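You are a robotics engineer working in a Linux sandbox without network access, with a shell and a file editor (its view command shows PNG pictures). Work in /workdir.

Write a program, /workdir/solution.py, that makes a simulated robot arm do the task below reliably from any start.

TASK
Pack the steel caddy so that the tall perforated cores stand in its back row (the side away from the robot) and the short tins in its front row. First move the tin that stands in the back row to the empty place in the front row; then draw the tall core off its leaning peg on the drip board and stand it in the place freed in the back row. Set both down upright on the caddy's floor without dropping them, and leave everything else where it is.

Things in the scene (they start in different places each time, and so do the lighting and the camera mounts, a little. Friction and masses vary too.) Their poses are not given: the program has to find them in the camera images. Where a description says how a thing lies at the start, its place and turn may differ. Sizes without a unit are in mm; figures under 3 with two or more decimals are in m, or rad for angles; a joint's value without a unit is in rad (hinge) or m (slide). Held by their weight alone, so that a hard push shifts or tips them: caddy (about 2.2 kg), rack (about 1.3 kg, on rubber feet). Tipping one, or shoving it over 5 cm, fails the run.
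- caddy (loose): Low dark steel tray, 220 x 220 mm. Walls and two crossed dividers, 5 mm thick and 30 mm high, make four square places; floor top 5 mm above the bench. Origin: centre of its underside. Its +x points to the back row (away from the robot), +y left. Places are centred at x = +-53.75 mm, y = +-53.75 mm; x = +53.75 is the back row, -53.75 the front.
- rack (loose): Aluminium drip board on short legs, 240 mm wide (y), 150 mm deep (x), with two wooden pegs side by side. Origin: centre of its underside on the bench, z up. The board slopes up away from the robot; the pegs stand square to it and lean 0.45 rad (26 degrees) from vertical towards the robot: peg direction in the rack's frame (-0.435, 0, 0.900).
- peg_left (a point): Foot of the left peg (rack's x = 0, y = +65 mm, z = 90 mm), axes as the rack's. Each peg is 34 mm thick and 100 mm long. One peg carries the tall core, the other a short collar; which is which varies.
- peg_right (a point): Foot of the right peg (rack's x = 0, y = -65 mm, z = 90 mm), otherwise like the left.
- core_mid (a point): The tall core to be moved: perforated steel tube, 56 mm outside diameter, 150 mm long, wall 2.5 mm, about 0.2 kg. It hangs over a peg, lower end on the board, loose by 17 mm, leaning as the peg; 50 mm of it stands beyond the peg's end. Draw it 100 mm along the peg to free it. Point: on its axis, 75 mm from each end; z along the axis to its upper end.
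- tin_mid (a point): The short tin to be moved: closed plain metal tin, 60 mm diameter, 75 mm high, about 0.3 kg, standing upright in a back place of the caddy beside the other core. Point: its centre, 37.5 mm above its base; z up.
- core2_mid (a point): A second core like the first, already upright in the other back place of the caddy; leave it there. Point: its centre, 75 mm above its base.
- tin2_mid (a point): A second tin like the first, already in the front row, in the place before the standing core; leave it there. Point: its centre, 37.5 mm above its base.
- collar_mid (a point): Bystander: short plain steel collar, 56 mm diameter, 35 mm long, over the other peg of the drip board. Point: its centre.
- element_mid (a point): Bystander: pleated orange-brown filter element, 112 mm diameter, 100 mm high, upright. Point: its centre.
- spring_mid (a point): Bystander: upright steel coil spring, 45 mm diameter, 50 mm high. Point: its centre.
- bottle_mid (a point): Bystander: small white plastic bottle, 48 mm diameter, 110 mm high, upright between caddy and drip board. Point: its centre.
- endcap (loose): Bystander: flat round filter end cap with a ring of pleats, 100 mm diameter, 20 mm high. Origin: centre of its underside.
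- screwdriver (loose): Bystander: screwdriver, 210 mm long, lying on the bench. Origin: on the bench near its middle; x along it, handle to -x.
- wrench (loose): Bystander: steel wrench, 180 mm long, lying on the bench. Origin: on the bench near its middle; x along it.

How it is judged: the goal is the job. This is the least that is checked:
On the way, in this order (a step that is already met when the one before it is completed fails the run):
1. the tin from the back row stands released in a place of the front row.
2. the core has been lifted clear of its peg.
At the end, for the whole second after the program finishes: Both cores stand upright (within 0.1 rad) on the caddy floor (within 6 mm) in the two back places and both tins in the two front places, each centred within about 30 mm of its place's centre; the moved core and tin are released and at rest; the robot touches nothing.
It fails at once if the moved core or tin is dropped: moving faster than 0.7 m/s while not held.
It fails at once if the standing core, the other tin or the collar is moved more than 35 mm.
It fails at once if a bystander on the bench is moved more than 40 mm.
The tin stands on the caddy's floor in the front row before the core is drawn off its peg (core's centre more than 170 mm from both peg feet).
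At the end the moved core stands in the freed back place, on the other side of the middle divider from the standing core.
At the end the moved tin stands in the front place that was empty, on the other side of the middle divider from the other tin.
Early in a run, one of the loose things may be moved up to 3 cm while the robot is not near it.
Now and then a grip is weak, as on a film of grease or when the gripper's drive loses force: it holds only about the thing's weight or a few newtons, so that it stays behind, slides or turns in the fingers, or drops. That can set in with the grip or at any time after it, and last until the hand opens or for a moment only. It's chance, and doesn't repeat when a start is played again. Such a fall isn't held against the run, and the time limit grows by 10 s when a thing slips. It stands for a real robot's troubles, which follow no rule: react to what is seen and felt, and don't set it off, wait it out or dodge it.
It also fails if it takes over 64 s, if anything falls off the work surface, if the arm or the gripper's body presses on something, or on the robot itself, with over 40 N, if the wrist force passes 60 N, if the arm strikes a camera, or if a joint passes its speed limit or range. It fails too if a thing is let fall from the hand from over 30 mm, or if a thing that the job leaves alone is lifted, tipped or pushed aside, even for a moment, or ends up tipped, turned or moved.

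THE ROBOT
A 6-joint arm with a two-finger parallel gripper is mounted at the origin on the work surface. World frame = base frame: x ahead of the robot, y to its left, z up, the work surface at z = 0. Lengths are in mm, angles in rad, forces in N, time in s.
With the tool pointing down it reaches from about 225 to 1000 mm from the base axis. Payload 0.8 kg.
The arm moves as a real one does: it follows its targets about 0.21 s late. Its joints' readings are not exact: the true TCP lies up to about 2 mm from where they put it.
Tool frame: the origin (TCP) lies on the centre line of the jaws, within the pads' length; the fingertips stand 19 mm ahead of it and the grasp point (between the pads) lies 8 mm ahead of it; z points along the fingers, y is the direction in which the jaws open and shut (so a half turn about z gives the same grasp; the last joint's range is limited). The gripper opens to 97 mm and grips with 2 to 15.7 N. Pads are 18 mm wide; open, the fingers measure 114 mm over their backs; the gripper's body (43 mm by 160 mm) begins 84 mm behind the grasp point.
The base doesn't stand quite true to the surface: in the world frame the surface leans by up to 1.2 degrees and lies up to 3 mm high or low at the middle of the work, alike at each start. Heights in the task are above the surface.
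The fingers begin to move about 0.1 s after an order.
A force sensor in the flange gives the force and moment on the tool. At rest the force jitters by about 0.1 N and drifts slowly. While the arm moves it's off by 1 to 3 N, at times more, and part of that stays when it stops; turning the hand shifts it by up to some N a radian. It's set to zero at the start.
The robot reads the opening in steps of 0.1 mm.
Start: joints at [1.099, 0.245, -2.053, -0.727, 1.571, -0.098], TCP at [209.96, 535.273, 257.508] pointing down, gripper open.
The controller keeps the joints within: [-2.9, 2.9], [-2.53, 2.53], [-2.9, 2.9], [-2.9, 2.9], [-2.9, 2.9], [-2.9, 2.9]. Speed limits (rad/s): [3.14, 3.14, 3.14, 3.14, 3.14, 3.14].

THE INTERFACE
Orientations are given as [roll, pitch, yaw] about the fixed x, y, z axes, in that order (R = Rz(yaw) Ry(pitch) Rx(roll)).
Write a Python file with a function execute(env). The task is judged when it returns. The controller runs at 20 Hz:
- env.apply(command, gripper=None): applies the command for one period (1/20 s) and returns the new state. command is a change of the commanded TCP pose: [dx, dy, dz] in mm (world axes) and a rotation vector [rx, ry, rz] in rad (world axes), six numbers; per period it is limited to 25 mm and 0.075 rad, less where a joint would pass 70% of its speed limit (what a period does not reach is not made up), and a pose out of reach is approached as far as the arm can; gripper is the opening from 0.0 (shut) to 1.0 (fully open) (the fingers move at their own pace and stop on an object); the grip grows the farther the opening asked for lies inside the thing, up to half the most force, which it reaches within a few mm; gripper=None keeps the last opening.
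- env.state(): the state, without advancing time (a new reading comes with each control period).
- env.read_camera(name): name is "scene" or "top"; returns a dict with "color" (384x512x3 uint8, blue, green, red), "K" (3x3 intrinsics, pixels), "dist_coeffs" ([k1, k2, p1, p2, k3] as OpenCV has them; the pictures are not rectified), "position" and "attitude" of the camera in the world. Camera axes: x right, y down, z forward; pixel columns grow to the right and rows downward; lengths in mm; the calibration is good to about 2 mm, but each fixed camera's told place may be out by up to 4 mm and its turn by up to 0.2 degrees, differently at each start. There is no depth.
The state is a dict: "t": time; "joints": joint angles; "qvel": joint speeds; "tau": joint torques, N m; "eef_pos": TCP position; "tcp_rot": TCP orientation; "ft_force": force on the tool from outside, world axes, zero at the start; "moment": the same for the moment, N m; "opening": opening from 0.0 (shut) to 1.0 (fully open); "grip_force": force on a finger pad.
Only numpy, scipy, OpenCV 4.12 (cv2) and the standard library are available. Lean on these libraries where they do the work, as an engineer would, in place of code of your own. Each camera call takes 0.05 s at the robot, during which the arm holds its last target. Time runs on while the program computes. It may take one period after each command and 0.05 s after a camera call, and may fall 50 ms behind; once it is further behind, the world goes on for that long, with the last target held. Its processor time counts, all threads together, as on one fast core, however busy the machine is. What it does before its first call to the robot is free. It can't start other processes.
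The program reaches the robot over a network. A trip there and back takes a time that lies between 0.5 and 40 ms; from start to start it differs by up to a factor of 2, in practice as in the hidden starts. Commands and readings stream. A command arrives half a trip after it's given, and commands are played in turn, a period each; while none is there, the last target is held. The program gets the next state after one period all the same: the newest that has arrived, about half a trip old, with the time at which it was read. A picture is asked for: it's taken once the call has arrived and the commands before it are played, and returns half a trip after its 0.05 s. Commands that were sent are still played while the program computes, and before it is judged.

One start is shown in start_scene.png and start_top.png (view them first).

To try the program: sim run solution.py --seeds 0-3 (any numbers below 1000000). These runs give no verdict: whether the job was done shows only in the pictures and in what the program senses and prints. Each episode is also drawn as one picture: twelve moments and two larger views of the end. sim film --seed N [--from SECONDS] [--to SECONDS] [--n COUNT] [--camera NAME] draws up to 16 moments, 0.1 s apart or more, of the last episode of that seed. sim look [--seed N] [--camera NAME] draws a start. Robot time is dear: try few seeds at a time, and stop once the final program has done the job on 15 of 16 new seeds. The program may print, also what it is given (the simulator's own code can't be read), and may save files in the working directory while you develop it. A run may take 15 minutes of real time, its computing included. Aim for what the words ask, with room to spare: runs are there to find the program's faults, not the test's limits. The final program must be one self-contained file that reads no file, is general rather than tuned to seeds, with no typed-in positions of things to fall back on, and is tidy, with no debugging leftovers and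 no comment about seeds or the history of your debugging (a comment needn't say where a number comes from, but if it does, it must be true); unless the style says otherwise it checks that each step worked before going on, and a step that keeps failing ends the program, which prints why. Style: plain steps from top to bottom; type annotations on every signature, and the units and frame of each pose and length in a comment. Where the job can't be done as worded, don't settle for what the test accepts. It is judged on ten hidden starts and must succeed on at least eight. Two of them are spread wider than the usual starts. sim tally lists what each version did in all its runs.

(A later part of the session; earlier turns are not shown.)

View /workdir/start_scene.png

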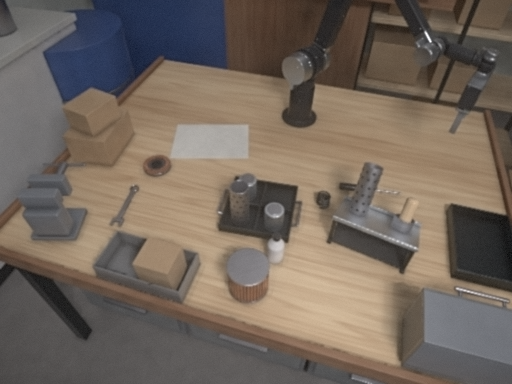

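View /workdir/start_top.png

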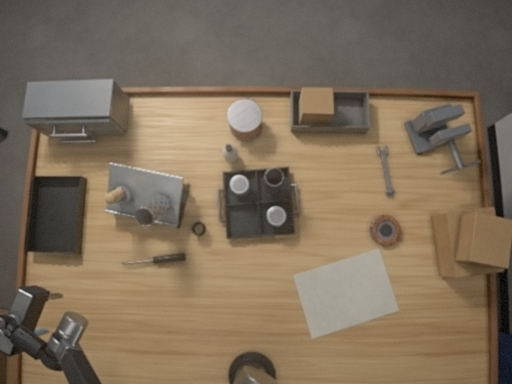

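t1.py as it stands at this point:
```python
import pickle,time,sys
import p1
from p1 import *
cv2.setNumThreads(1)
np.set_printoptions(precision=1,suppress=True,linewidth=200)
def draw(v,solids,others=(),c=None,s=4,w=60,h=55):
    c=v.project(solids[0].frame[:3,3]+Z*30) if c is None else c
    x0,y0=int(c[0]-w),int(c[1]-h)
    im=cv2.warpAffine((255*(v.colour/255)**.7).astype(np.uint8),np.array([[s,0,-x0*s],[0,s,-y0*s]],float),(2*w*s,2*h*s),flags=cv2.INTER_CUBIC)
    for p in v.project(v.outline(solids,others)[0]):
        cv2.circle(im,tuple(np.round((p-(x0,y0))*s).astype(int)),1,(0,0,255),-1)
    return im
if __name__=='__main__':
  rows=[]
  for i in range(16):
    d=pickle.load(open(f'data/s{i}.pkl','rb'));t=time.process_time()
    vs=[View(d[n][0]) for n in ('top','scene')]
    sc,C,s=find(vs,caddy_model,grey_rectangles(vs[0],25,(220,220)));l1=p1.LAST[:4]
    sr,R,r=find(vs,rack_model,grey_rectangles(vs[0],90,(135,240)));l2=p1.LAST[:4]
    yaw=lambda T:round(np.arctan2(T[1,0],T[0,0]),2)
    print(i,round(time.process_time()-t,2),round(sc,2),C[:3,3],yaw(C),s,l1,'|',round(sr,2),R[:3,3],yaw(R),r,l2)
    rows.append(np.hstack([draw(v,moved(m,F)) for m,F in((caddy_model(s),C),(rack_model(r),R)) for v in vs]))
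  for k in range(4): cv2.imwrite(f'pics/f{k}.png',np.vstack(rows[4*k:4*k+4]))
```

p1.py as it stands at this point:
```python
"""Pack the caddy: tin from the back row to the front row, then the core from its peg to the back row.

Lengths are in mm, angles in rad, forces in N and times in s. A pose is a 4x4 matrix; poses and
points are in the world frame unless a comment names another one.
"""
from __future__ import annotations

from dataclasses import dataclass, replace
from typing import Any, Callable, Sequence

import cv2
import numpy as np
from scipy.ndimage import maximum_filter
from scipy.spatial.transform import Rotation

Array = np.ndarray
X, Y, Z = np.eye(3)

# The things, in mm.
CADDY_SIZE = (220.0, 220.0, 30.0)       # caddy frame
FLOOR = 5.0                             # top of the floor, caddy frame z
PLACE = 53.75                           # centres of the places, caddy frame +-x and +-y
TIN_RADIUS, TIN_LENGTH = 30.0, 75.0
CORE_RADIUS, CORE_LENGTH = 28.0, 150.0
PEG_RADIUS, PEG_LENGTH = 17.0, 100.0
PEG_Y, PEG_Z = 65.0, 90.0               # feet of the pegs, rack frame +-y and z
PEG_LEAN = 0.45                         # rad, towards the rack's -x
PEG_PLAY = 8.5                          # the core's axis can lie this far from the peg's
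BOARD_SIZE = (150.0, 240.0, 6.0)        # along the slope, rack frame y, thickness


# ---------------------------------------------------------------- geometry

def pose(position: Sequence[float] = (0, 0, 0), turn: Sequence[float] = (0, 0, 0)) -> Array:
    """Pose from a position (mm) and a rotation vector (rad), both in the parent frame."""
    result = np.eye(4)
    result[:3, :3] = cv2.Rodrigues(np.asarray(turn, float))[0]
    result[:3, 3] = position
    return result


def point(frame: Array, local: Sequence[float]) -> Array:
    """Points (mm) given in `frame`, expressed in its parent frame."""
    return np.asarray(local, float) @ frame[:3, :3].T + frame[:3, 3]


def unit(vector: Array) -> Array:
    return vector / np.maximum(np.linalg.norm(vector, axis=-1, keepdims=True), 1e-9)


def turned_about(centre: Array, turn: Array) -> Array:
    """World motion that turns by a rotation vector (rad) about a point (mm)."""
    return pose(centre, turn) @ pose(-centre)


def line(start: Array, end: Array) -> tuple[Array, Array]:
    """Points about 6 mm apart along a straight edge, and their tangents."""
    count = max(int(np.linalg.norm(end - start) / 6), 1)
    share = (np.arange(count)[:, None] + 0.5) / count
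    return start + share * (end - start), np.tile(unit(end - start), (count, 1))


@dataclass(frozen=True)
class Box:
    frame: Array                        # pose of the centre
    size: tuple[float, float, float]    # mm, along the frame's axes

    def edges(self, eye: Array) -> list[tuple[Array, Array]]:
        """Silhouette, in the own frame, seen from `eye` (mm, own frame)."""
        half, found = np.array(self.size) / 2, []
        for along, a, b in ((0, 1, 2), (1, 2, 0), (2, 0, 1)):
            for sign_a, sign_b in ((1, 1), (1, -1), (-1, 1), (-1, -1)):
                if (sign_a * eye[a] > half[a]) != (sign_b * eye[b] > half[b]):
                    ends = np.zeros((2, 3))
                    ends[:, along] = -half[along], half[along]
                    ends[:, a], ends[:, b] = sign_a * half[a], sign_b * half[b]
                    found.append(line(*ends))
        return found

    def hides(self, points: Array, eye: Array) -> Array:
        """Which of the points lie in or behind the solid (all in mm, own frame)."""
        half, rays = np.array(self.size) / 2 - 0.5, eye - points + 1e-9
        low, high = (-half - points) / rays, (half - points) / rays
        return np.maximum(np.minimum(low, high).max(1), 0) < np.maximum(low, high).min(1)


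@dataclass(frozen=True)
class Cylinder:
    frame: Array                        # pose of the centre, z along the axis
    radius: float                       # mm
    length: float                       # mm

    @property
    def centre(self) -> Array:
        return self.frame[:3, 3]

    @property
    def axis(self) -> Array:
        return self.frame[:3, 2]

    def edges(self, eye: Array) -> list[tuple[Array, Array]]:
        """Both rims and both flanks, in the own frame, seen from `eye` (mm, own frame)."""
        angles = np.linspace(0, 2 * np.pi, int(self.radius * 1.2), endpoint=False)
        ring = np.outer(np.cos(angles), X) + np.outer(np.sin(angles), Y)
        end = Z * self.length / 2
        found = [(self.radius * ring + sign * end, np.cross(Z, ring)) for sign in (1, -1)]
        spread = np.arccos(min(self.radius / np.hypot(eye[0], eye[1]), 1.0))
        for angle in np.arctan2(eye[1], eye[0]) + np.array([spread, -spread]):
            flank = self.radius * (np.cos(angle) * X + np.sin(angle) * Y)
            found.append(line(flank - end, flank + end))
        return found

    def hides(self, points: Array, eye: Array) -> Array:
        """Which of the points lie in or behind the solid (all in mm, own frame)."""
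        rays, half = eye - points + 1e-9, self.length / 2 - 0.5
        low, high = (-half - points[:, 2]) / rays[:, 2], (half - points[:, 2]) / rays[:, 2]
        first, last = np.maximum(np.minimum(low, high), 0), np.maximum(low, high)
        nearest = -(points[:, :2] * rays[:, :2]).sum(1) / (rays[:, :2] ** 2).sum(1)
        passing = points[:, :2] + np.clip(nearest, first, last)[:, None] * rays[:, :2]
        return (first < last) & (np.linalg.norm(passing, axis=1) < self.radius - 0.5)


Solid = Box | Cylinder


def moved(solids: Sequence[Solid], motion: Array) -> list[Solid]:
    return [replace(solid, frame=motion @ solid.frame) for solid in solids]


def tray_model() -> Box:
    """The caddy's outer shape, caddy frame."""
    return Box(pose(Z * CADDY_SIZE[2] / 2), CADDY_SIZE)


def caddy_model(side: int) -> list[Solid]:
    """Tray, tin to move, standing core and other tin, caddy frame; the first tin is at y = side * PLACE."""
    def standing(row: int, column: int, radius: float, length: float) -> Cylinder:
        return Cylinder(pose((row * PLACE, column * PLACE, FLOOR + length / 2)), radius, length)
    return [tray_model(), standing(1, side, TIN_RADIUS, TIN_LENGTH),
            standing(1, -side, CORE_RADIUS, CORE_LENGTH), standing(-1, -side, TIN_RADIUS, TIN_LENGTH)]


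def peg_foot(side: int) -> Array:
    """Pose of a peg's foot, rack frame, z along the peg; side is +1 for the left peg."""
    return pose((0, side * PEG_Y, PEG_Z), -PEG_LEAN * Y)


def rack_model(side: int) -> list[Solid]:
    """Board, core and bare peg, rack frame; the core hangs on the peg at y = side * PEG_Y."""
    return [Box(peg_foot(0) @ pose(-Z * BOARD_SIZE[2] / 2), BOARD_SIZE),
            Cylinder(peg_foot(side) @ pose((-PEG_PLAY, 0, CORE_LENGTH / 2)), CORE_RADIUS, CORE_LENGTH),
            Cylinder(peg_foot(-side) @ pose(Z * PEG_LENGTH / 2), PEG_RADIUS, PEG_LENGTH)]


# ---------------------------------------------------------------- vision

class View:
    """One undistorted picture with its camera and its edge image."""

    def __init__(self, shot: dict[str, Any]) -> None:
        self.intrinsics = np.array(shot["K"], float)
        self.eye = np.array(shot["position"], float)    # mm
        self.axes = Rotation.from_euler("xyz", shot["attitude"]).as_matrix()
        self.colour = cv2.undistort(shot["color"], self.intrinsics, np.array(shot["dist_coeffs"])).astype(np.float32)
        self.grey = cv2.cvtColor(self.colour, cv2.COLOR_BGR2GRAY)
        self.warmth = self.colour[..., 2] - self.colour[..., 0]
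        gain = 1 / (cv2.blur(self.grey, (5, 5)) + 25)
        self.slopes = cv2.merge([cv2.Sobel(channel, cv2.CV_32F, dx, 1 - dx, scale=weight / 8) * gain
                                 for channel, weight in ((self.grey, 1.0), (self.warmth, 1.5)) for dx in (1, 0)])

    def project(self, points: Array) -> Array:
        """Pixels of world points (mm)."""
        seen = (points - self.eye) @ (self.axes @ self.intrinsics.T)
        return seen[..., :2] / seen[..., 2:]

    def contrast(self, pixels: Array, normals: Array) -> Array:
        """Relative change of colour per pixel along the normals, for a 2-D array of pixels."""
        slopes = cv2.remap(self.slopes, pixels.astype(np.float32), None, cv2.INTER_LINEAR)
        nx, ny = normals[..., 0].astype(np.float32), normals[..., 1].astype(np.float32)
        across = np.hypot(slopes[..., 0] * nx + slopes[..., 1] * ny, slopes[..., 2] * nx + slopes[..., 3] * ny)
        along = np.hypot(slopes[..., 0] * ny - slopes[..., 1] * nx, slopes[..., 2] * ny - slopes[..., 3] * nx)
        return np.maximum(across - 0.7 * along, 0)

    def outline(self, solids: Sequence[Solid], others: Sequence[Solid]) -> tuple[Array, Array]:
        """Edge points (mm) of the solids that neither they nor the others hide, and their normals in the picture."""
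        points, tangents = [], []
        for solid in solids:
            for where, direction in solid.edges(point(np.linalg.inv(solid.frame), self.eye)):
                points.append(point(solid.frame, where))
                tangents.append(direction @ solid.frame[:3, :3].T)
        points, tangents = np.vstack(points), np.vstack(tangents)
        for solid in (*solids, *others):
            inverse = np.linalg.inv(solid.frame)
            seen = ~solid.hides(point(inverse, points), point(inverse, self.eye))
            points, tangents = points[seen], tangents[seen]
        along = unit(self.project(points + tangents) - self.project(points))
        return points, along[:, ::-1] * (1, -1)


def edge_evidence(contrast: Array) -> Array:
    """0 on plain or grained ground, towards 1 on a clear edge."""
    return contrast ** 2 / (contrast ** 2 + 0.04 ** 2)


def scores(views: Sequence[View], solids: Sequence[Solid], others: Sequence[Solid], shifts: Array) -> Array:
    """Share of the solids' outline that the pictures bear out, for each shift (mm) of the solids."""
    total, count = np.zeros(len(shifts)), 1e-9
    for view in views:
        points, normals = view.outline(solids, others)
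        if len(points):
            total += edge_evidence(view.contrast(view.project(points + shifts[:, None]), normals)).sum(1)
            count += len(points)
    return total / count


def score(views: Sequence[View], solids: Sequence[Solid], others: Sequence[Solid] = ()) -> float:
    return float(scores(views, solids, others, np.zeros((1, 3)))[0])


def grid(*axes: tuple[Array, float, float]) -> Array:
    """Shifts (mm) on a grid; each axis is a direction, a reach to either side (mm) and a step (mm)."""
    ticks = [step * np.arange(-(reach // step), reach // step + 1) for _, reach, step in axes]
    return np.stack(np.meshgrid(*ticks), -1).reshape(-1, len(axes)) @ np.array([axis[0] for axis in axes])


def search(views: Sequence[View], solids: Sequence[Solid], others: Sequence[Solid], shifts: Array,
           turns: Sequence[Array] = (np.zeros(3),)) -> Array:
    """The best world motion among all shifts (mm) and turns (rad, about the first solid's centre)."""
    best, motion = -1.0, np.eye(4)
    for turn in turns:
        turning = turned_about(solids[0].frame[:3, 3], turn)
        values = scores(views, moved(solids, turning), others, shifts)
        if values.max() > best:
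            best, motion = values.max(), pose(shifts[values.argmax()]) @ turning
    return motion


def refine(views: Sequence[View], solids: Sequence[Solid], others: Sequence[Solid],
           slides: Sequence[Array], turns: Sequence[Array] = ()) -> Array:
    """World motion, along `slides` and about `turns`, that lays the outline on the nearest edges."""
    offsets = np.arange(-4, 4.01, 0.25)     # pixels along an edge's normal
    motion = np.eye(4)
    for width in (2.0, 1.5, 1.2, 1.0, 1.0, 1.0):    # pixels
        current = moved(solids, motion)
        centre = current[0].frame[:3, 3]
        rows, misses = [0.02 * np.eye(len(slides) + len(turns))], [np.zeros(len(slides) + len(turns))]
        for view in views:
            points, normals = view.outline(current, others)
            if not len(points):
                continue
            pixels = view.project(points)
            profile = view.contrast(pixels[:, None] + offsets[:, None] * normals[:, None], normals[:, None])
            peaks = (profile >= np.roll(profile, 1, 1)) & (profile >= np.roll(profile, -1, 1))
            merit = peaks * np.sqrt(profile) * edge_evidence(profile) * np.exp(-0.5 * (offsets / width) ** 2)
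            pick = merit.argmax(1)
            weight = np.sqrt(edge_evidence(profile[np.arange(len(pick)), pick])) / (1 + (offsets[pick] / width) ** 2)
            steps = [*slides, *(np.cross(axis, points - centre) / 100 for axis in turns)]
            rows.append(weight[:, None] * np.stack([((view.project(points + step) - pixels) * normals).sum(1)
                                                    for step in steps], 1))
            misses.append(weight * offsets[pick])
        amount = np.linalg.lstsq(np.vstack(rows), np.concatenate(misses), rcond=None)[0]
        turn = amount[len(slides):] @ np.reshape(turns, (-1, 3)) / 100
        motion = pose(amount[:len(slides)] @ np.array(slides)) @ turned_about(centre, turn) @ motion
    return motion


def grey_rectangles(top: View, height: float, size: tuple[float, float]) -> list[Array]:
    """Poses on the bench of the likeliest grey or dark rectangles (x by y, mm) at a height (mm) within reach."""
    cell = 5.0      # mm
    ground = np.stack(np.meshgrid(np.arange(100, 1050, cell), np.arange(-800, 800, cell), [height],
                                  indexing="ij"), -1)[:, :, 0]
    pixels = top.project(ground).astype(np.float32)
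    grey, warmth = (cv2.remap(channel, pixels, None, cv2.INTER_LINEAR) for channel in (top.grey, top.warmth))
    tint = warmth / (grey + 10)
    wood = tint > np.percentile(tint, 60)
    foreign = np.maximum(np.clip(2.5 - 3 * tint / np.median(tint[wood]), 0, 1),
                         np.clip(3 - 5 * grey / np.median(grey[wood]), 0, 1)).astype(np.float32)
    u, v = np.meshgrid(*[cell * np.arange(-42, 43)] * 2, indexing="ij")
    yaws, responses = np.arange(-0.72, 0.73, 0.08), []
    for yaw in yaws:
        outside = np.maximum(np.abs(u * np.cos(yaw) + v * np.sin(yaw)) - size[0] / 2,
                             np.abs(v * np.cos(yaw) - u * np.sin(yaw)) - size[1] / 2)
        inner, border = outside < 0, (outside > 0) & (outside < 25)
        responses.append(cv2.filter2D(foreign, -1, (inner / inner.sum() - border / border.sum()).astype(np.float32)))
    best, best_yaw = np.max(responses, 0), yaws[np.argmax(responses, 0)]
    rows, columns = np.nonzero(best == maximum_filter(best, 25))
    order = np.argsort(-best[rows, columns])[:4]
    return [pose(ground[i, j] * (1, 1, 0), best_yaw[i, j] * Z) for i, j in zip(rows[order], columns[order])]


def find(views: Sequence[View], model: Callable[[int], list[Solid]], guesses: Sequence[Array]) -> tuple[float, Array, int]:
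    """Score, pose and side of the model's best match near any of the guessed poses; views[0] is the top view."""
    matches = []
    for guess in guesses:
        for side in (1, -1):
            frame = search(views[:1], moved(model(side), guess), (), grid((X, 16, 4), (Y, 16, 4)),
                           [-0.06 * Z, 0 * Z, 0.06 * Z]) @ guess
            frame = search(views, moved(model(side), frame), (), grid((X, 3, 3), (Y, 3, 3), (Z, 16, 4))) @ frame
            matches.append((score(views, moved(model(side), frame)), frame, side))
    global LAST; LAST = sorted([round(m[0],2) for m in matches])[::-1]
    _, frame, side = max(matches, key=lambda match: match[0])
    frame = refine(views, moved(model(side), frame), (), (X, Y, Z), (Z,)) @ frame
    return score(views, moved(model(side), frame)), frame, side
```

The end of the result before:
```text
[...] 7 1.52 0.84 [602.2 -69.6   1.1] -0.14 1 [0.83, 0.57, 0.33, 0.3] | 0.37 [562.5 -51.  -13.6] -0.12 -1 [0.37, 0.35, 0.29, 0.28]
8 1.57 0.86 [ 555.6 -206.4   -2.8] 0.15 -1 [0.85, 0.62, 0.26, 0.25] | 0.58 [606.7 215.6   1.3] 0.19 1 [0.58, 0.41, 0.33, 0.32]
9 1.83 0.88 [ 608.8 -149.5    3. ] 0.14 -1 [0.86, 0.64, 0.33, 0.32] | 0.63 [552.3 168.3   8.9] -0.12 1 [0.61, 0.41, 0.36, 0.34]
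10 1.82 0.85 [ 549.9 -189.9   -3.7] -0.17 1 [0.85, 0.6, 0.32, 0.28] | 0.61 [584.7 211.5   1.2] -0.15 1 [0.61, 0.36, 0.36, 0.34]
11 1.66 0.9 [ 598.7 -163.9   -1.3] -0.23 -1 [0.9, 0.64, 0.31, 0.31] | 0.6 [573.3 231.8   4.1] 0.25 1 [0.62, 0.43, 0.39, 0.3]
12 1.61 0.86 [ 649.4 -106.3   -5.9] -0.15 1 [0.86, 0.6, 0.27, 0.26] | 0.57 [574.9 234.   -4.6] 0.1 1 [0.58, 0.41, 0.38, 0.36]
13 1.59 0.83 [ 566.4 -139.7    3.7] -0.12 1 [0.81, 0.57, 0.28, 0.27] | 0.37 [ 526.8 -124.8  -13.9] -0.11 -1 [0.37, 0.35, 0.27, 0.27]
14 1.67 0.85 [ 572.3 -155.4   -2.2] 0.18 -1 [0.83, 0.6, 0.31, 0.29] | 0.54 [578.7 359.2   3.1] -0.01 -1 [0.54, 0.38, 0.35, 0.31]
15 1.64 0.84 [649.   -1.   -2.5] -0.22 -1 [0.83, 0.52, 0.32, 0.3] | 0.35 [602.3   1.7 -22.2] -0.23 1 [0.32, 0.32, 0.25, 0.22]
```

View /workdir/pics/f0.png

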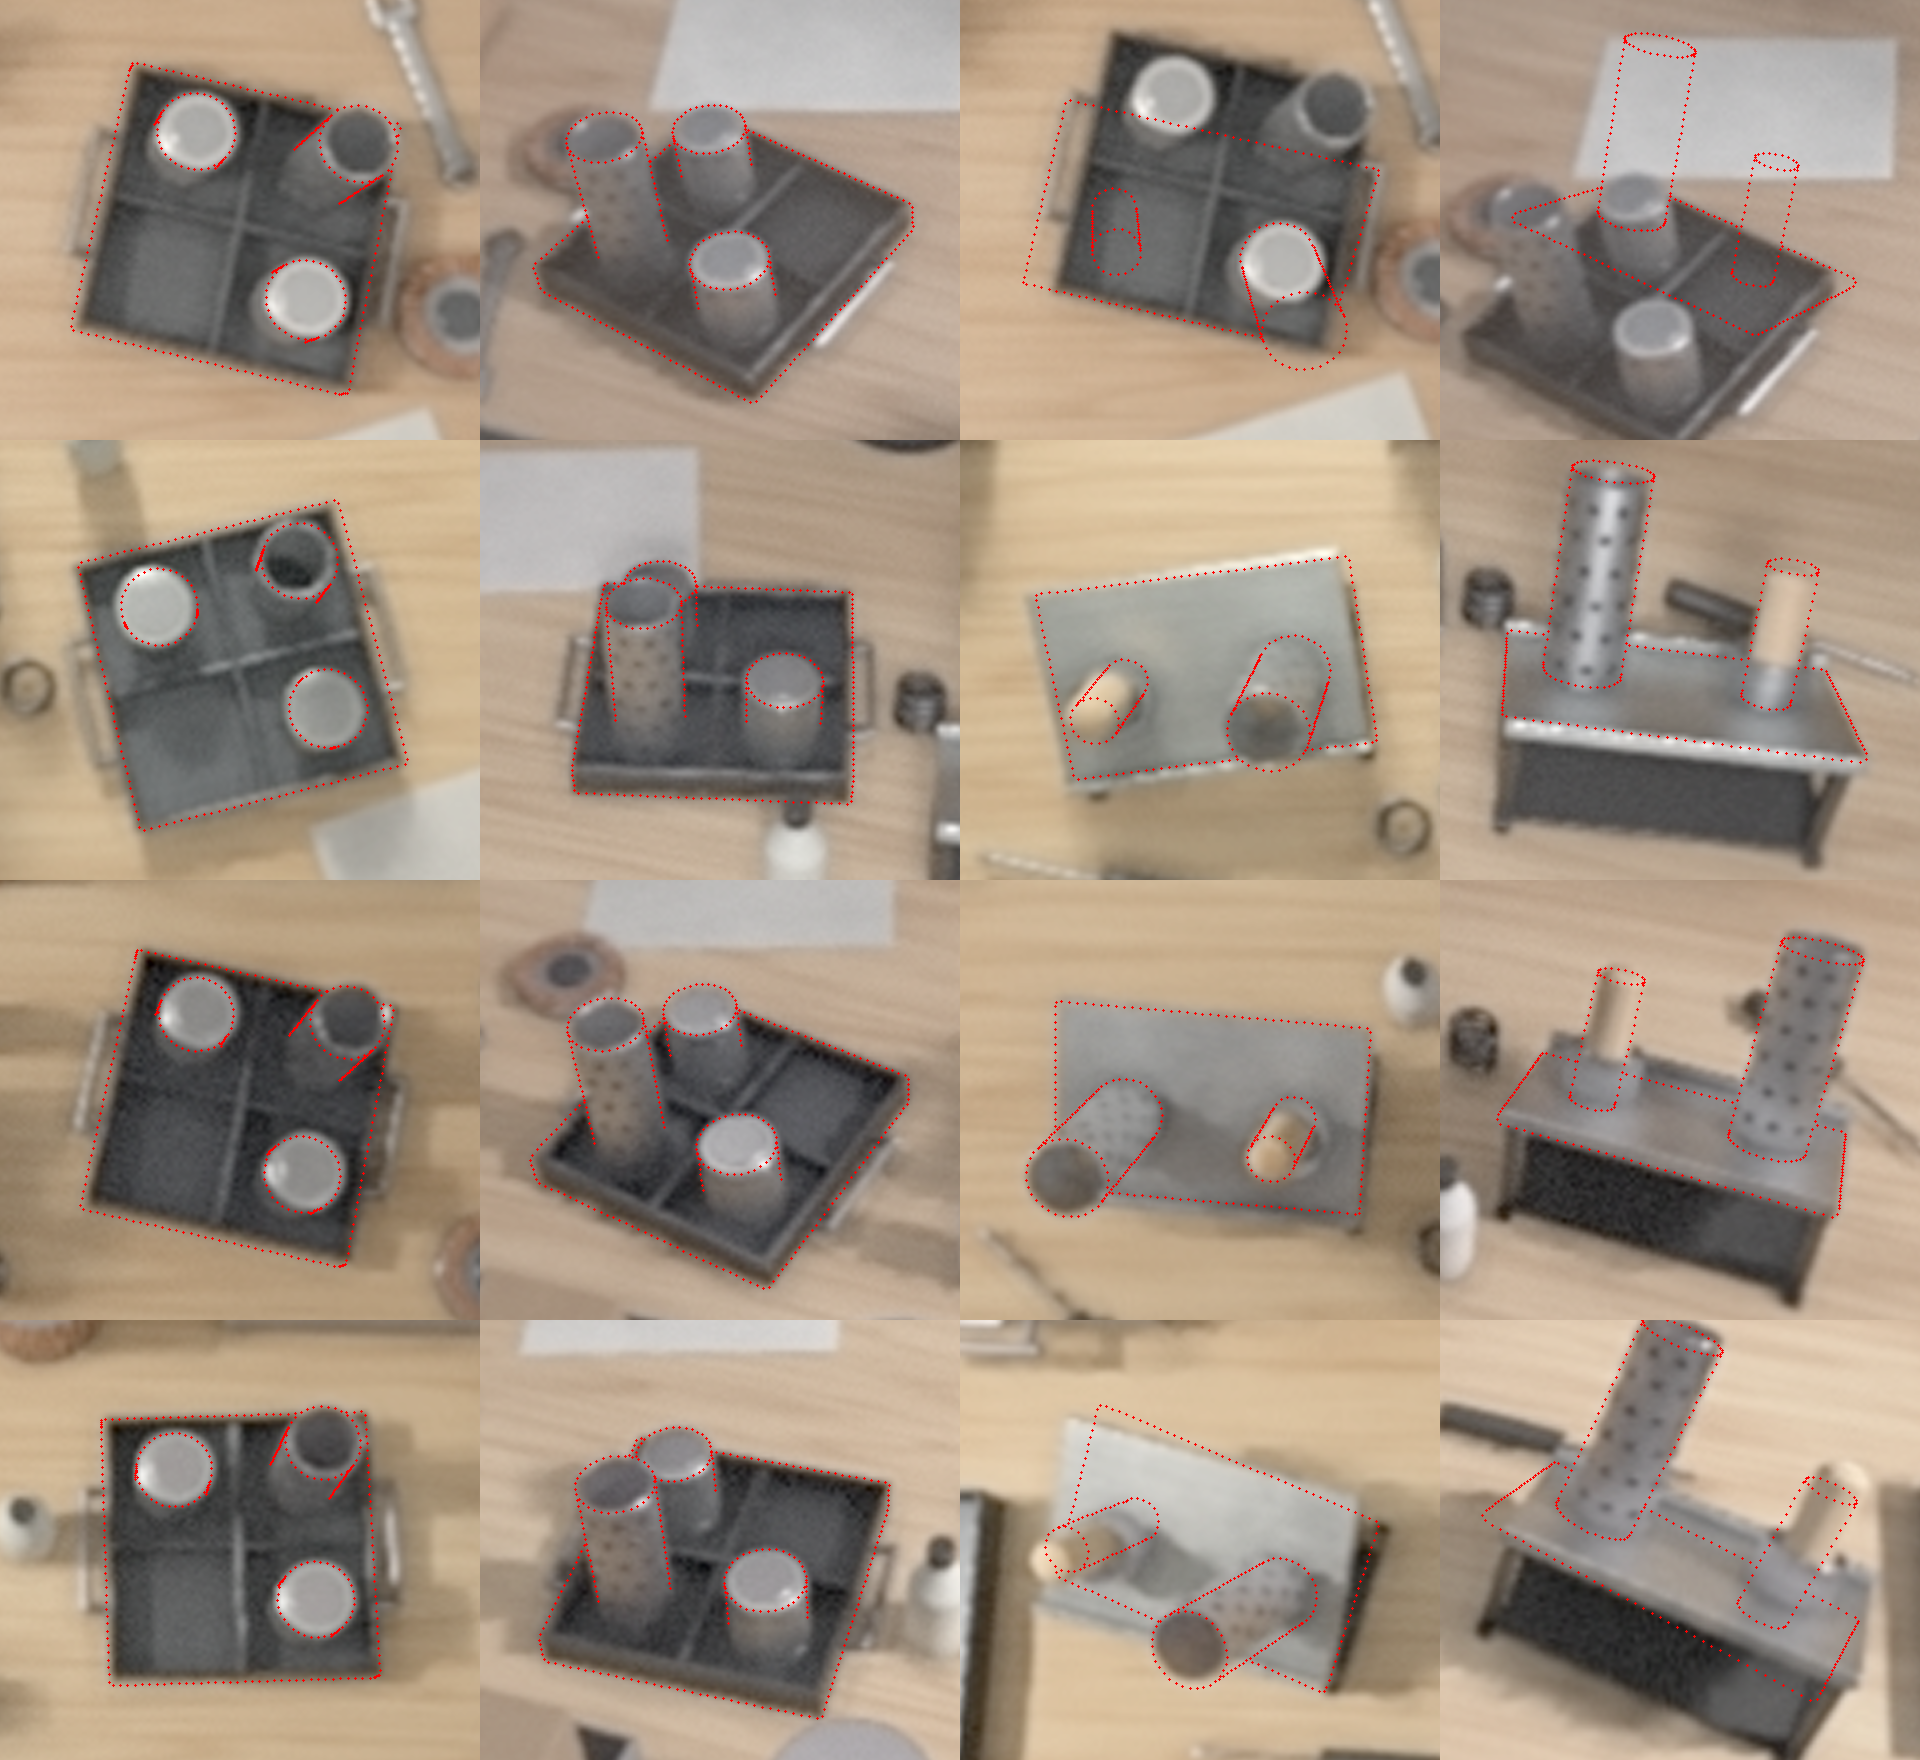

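```bash
cd /workdir; cat > t2.py <<'E'
from t1 import *
from scipy.optimize import minimize
def mk(g):
    f,b,w,th,lip,play,pl=g
    def m(side):
        return [Box(peg_foot(0)@pose(((b-f)/2,0,-th/2)),(f+b,w,th)),
            Cylinder(peg_foot(side)@pose((-play,0,75)),28,150),
            Cylinder(peg_foot(-side)@pose(Z*pl/2),17,pl),
            Box(peg_foot(0)@pose((-f+1,0,lip/2)),(2,w,lip))]
    return m
g=np.array([82,78,240,8,14,8.5,100.])
D=[]
for i in range(16):
    d=pickle.load(open(f'data/s{i}.pkl','rb'))
    vs=[View(d[n][0]) for n in ('top','scene')]
    G=[x for x in grey_rectangles(vs[0],90,(150,240)) if 100<x[1,3]<450 and 400<x[0,3]<750]
    G=[G[0]@pose(turn=a*Z) for a in (-.15,0,.15)]
    sr,R,r=find(vs,mk(g),G);print(i,round(sr,2),R[:3,3],G[1][:3,3]-R[:3,3],Rotation.from_matrix((np.linalg.inv(R)@G[1])[:3,:3]).as_rotvec()[2].round(2))
    D.append([vs,R,r])
for it in range(3):
    for k in range(7):
        c=np.arange(-8,8.1,1)
        v=[np.mean([score(vs,moved(mk(np.maximum(g+np.eye(7)[k]*a,1.5))(r),R)) for vs,R,r in D]) for a in c]
        g[k]=max(g[k]+c[np.argmax(v)],1.5)
        if it==2: print(k,np.array(v)*100)
    for e in D: e[1]=refine(e[0],moved(mk(g)(e[2]),e[1]),(),(X,Y,Z),(Z,))@e[1]
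    print(g,max(v))
rows=[np.hstack([draw(v,moved(mk(g)(r),R)) for v in vs]) for vs,R,r in D]
cv2.imwrite('pics/f0.png',np.vstack([np.hstack(rows[2*k:2*k+2]) for k in range(4)]))
E
OPENBLAS_NUM_THREADS=1 python3 t2.py
```

View /workdir/pics/f0.png

```text
0 0.69 [665.5 207.3  14.8] [ -0.5  -2.3 -14.8] 0.06
1 0.6 [554.8 249.9   1.3] [ 0.2  5.1 -1.3] 0.04
2 0.66 [542.4 213.3   3.8] [-2.4  1.7 -3.8] -0.0
3 0.65 [573.6 382.9   1.1] [ -8.6 -22.9  -1.1] -0.06
4 0.64 [563.8 300.5   3.1] [-3.8 -5.5 -3.1] 0.05
5 0.6 [550.2 316.5   5.6] [-5.2 -1.5 -5.6] 0.06
6 0.66 [551.2 297.2  -2.5] [-1.2 -7.2  2.5] 0.08
7 0.68 [644.5 207.3  -0.9] [-4.5 -7.3  0.9] 0.14
8 0.62 [604.6 215.4   0.9] [ 5.4 -0.4 -0.9] 0.04
9 0.66 [553.3 168.5   6.6] [ 1.7  1.5 -6.6] 0.03
10 0.65 [584.9 211.8  -0.3] [ 5.1 -1.8  0.3] -0.02
11 0.64 [572.  232.6  -0.5] [3.  2.4 0.5] -0.02
12 0.63 [577.7 233.1  -0.8] [-7.7  1.9  0.8] -0.01
13 0.65 [515.9 378.3  13.5] [ -5.9 -13.3 -13.5] -0.03
14 0.57 [578.8 358.7   5.1] [ -8.8 -18.7  -5.1] 0.03
15 0.61 [520.5 313.5   4.5] [-0.5 -3.5 -4.5] 0.1
[ 82.   77.  239.    9.   14.    9.5  97. ] 0.6404006220696475
[ 82.   77.  238.    9.   14.   10.5  98. ] 0.6426637988285793
0 [60.8 60.7 60.9 61.3 62.  63.  63.7 64.1 64.3 64.2 63.8 63.5 63.4 63.5 63.4 63.2 62.9]
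1 [62.3 62.8 63.2 63.4 63.6 63.9 64.1 64.2 64.3 64.2 64.  63.9 63.6 63.2 62.7 62.1 61.5]
2 [60.7 61.5 62.1 62.7 63.4 63.7 64.  64.2 64.3 64.2 64.2 64.  63.7 63.4 63.  62.5 62.1]
3 [62.9 63.  63.1 63.3 63.5 63.8 64.1 64.2 64.3 64.2 64.2 64.1 63.8 63.4 62.7 61.8 60.9]
4 [63.4 63.6 63.7 63.8 63.9 64.  64.1 64.2 64.3 64.2 64.2 64.  63.7 63.5 63.2 62.9 62.6]
5 [60.6 61.3 62.  62.6 63.2 63.6 63.9 64.1 64.3 64.2 63.9 63.5 62.9 62.3 61.5 60.8 60.2]
6 [63.8 63.9 64.  64.  64.1 64.2 64.2 64.2 64.3 64.2 64.2 64.2 64.  63.9 63.8 63.7 63.6]
[ 82.   77.  238.    9.   14.   10.5  98. ] 0.6425444619314902
```

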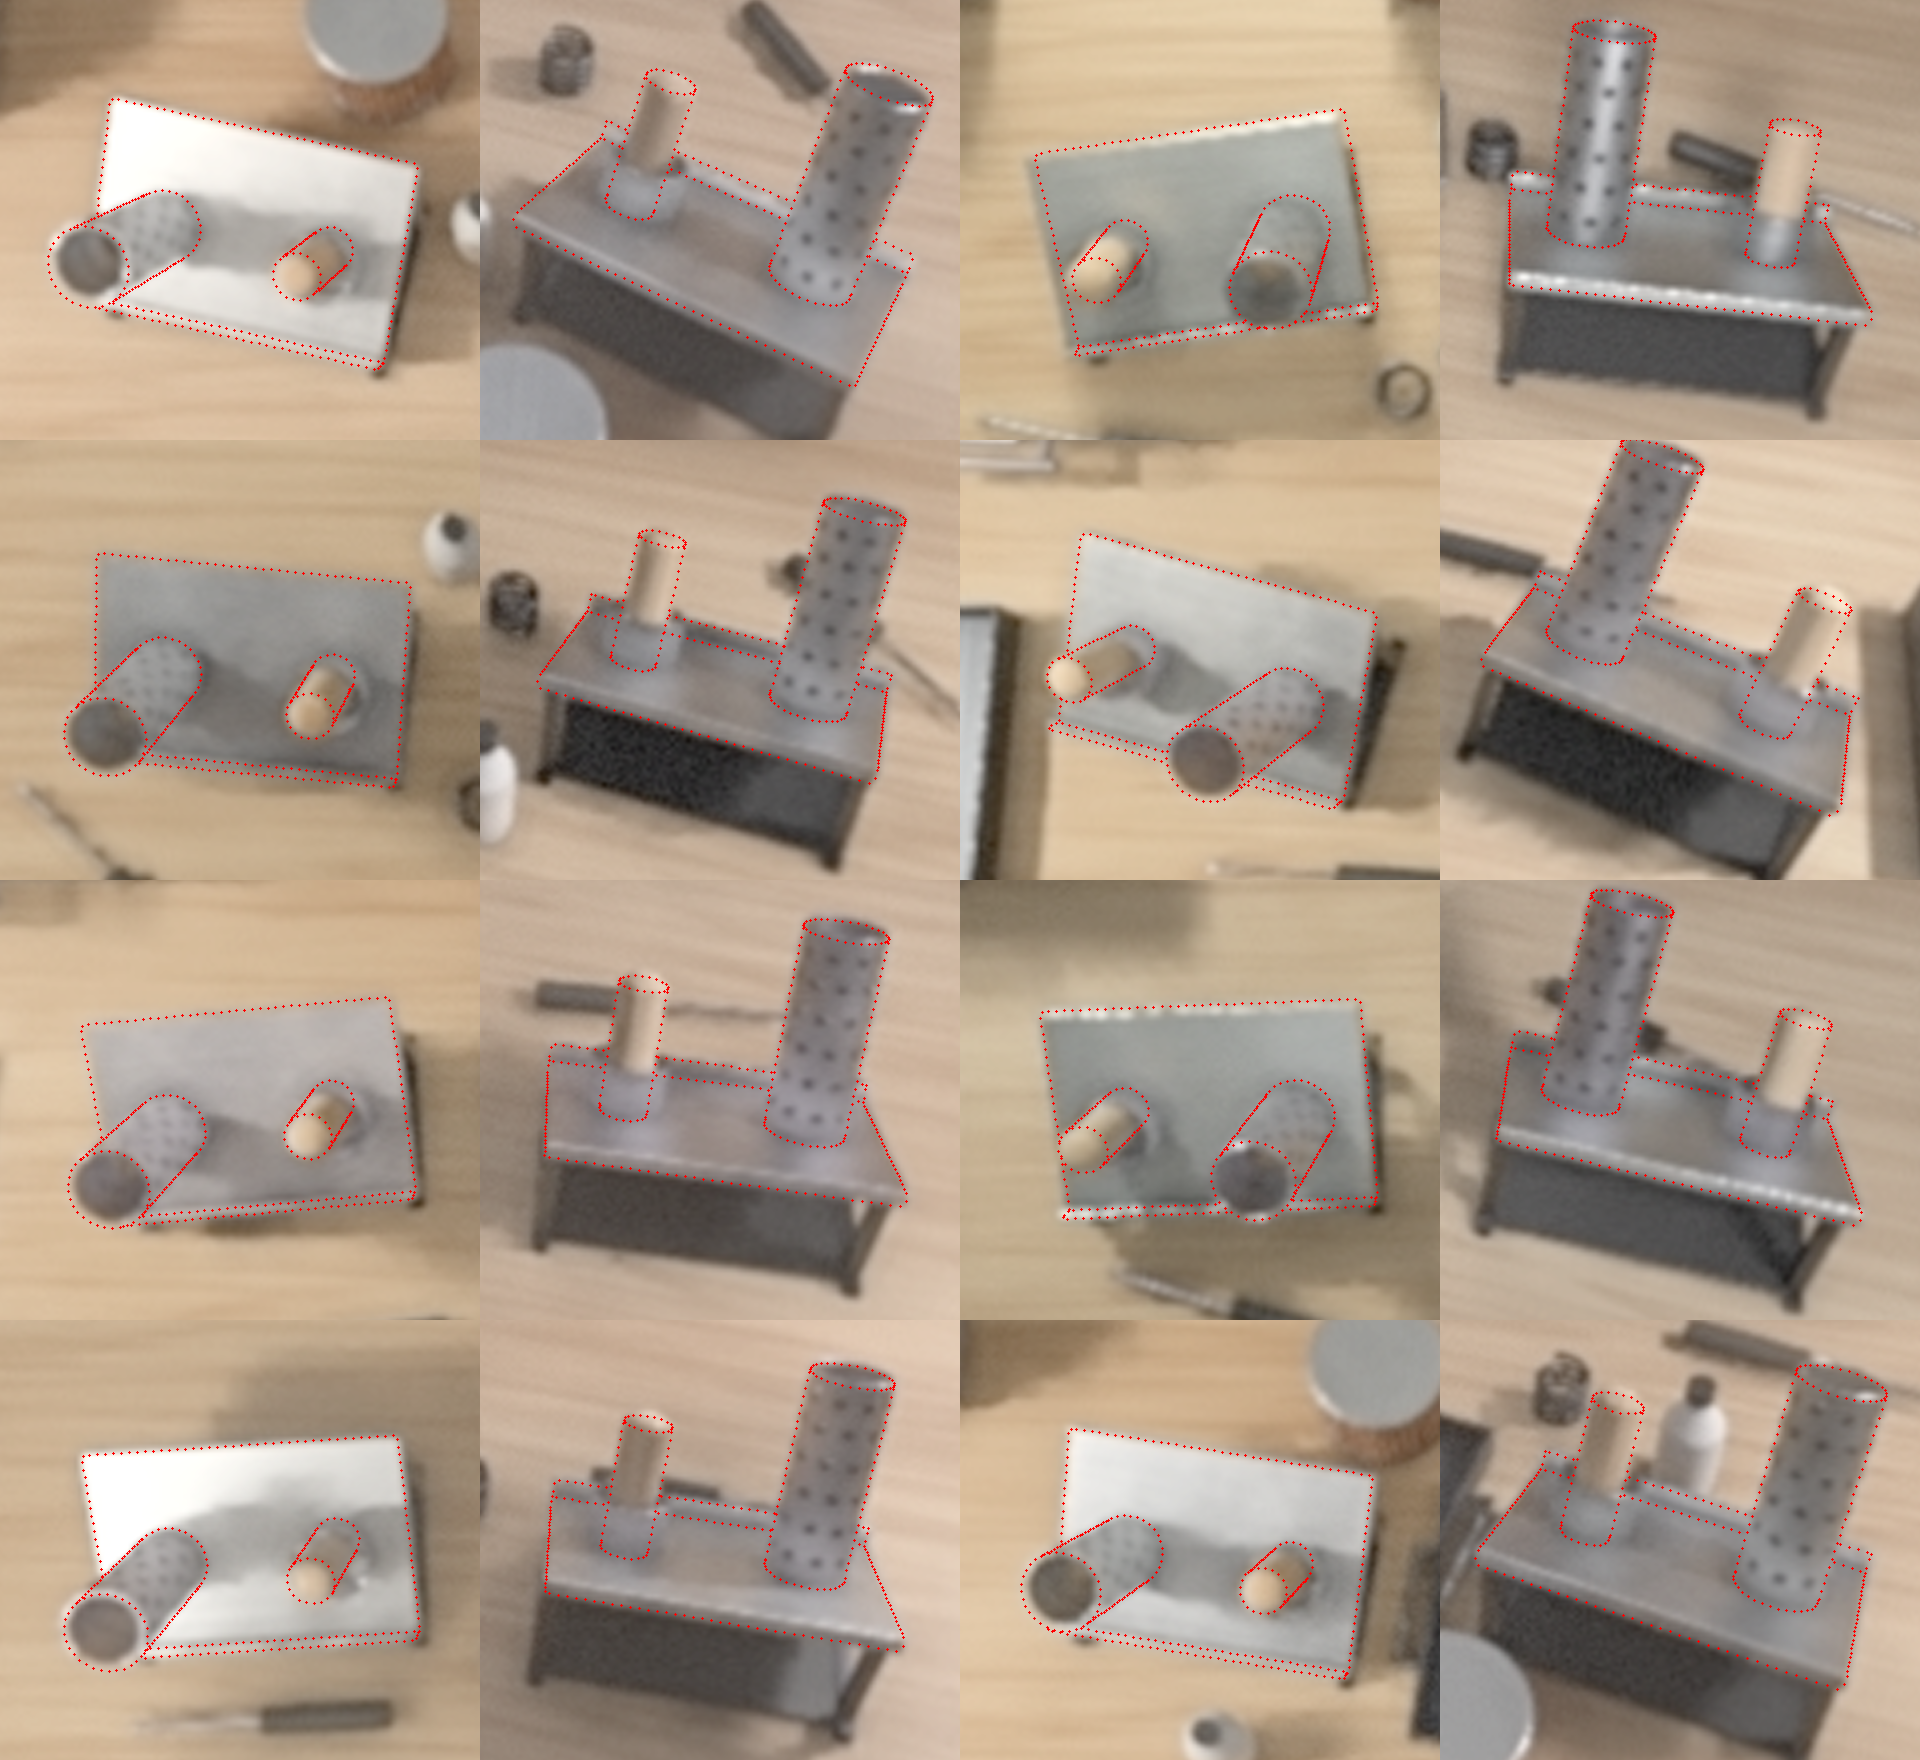

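```bash
cd /workdir; python3 - <<'E'
s=open('p1.py').read()
s=s.replace("BOARD_SIZE = (150.0, 240.0, 6.0)        # along the slope, rack frame y, thickness","BOARD_SIZE = (160.0, 240.0, 8.0)        # along the slope, rack frame y, thickness\nLIP_SIZE = (2.0, 240.0, 14.0)           # the lip on the board's low edge, same axes")
s=s.replace('''"""Board, core and bare peg,''','''"""Board, core, bare peg and lip,''')
s=s.replace('''PEG_RADIUS, PEG_LENGTH)]
''','''PEG_RADIUS, PEG_LENGTH),
            Box(peg_foot(0) @ pose((-BOARD_SIZE[0] / 2, 0, LIP_SIZE[2] / 2)), LIP_SIZE)]
''')
a=s.index('def find(')
s=s[:a]+'''def find(views: Sequence[View], model: Callable[[int], list[Solid]], guesses: Sequence[Array]) -> tuple[float, Array, int]:
    """Score, pose and side of the model's best match near any of the guessed poses; views[0] is the top view."""
    matches = []
    for guess in guesses:
        for side in (1, -1):
            frame = search(views[:1], moved(model(side), guess), (), grid((X, 15, 5), (Y, 30, 5)),
                           np.outer(np.arange(-0.18, 0.19, 0.06), Z)) @ guess
            frame = search(views, moved(model(side), frame), (), grid((X, 3, 3), (Y, 3, 3), (Z, 16, 4))) @ frame
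            matches.append((score(views, moved(model(side), frame)), frame, side))
    global LAST; LAST = sorted([round(m[0],2) for m in matches])[::-1]
    _, frame, side = max(matches, key=lambda match: match[0])
    frame = refine(views, moved(model(side), frame), (), (X, Y, Z), (Z,)) @ frame
    return score(views, moved(model(side), frame)), frame, side
'''
open('p1.py','w').write(s)
E
sed -i 's/(135,240)/(150,240)/' t1.py; OPENBLAS_NUM_THREADS=1 python3 t1.py
cat > x1.txt <<'E'

import pickle
def execute(env):
    LOG=[];SH=[]
    st=[env.state()]
    def meas():
        T=np.eye(4);T[:3,:3]=Rotation.from_euler('xyz',st[0]['tcp_rot']).as_matrix();T[:3,3]=st[0]['eef_pos'];return T
    goal=[meas()]
    def step(T,g=None):
        c=np.r_[T[:3,3]-goal[0][:3,3],Rotation.from_matrix(T[:3,:3]@goal[0][:3,:3].T).as_rotvec()]
        st[0]=env.apply(c,g);goal[0]=T;LOG.append((dict(st[0]),T,tag[0]))
    tag=['']
    def move(T,v,name,wait=10):
        tag[0]=name
        T=T@pose(-8*Z);A=goal[0];rv=Rotation.from_matrix(T[:3,:3]@A[:3,:3].T).as_rotvec()
        n=int(max(np.linalg.norm(T[:3,3]-A[:3,3])/v,np.linalg.norm(rv)/.9)*20)+1
        u=np.convolve(np.r_[np.zeros(5),np.arange(1,n+1)/n,np.ones(5)],np.ones(6)/6,'valid')
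        for a in u:
            P=pose(turn=a*rv)@A;P[:3,3]=A[:3,3]+a*(T[:3,3]-A[:3,3]);step(P)
        for _ in range(wait): step(T)
    def grip(g,name,n=20):
        tag[0]=name
        for _ in range(n): step(goal[0],g)
    def shot(name):
        s=[env.read_camera(n) for n in('top','scene')];SH.append((name,s,dict(st[0])));return [View(a) for a in s]
    vs=shot('start')
    _,C,s=find(vs,caddy_model,grey_rectangles(vs[0],25,(220,220)))
    _,R,r=find(vs,rack_model,grey_rectangles(vs[0],90,(150,240)))
    print(env.state()['t'],C[:3,3],R[:3,3])
    D=pose(turn=Z*np.pi/2)@pose(turn=X*np.pi)
    at=lambda x,y,z:C@pose((x*PLACE,y*s*PLACE,z))@D
    move(pose(40*Z)@goal[0],300,'up',0)
    move(at(1,1,300),400,'over',0)
    move(at(1,1,140),300,'hover');shot('hover')
    move(at(1,1,56),150,'down');shot('open')
    grip(.4,'close');shot('closed')
    move(at(1,1,106),100,'lift');shot('lifted')
    move(at(-1,1,106),200,'carry');shot('carried')
    move(at(-1,1,66),100,'lower')
    move(at(-1,1,53),15,'touch');shot('touch')
    grip(1,'open')
    move(at(-1,1,310),300,'up');shot('tin done')
    pg=lambda z:R@peg_foot(r)@pose((-2,0,z))@D
    move(pose(70*Z)@pg(200),400,'over',0)
    move(pg(200),200,'hover');shot('hover')
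    move(pg(95),150,'down');shot('open')
    grip(.4,'close');shot('closed')
    move(pg(215),100,'draw');shot('drawn')
    move(at(1,1,300),300,'carry');shot('carried')
    move(at(1,1,155),200,'lower');shot('above')
    move(at(1,1,112),100,'lower')
    move(at(1,1,94),15,'touch');shot('touch')
    grip(1,'open')
    move(at(1,1,260),300,'up');shot('done')
    pickle.dump((LOG,SH,C,s,R,r),open('/workdir/data/x1.pkl','wb'))
E
cat p1.py x1.txt > x1.py; sim run x1.py --seeds 2
```

```text
0 1.5 0.86 [ 551.3 -255.5   11.6] -0.24 1 [0.85, 0.6, 0.33, 0.31] | 0.69 [664.8 207.5  13.1] -0.22 1 [0.66, 0.49, 0.38, 0.38]
1 1.51 0.85 [446.5 -68.6  -2.6] 0.22 1 [0.82, 0.63, 0.25, 0.25] | 0.6 [553.3 249.5   0.8] 0.12 -1 [0.57, 0.47, 0.38, 0.31]
2 2.15 0.87 [ 585.7 -179.7    2.2] -0.2 1 [0.86, 0.62, 0.33, 0.29] | 0.66 [541.  213.6   3.2] -0.08 1 [0.65, 0.46, 0.42, 0.4]
3 2.36 0.88 [ 604.6 -132.8   -0.9] 0.05 1 [0.87, 0.63, 0.29, 0.28] | 0.64 [571.6 382.2   7.9] -0.26 -1 [0.64, 0.46, 0.38, 0.36]
4 2.15 0.87 [538.1 -85.4   1. ] -0.2 1 [0.86, 0.6, 0.25, 0.25] | 0.63 [563.4 300.4   3.2] 0.11 1 [0.63, 0.43, 0.34, 0.28]
5 2.13 0.87 [ 571.6 -190.6    0.2] -0.1 -1 [0.85, 0.62, 0.31, 0.31] | 0.59 [549.3 317.    3.8] 0.02 -1 [0.59, 0.43, 0.37, 0.37]
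6 2.13 0.86 [577.3 -91.6  -2.5] -0.06 -1 [0.85, 0.62, 0.36, 0.33] | 0.66 [548.5 295.7   4.8] 0.07 1 [0.64, 0.43, 0.36, 0.31]
7 2.07 0.84 [602.2 -69.6   1.1] -0.14 1 [0.83, 0.58, 0.33, 0.3] | 0.68 [641.4 208.    3.7] -0.13 1 [0.67, 0.51, 0.39, 0.37]
8 2.13 0.87 [ 555.6 -206.7   -2.8] 0.15 -1 [0.86, 0.62, 0.26, 0.25] | 0.62 [602.9 215.3  -0. ] 0.2 1 [0.6, 0.44, 0.37, 0.36]
9 2.01 0.88 [ 608.7 -149.3    2.6] 0.14 -1 [0.87, 0.64, 0.34, 0.33] | 0.64 [551.6 168.6   7.1] -0.11 1 [0.62, 0.45, 0.41, 0.34]
10 1.56 0.85 [ 550.  -189.9   -3.6] -0.17 1 [0.85, 0.6, 0.32, 0.28] | 0.63 [583.  212.2  -0.9] -0.14 1 [0.64, 0.4, 0.38, 0.37]
11 1.56 0.9 [ 598.7 -163.6   -1.8] -0.23 -1 [0.9, 0.65, 0.31, 0.31] | 0.62 [570.8 232.6  -1.3] 0.26 1 [0.64, 0.47, 0.44, 0.36]
12 1.41 0.86 [ 649.4 -106.3   -5.9] -0.15 1 [0.86, 0.6, 0.27, 0.26] | 0.61 [575.9 233.    0.8] 0.09 1 [0.62, 0.46, 0.4, 0.39]
13 1.53 0.83 [ 566.4 -139.7    3.7] -0.12 1 [0.82, 0.57, 0.29, 0.28] | 0.64 [516.1 380.2   6. ] -0.12 1 [0.61, 0.44, 0.41, 0.39]
14 1.49 0.85 [ 572.3 -155.4   -2.1] 0.18 -1 [0.83, 0.62, 0.3, 0.29] | 0.56 [579.  359.7   1. ] -0.02 -1 [0.55, 0.43, 0.32, 0.27]
15 1.69 0.84 [649.1  -0.9  -2.4] -0.22 -1 [0.83, 0.57, 0.32, 0.29] | 0.64 [523.7 312.8   7.7] -0.09 1 [0.59, 0.42, 0.38, 0.37]
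seed 2: ran (35.05 s, 0.38 s of it while the program computed)
  peaks (forces smoothed over 0.04 s; joint_speed as a share of its limit): {'wrist_N': 19.74, 'joint_speed': 0.29}
  printed:
    0.525 [ 585.84515015 -179.86375755    2.24082409] [540.82366365 213.50861987   3.2120822 ]
seed 2 drawn, picture: /workdir/pics/film_17_2.png
1 run
```

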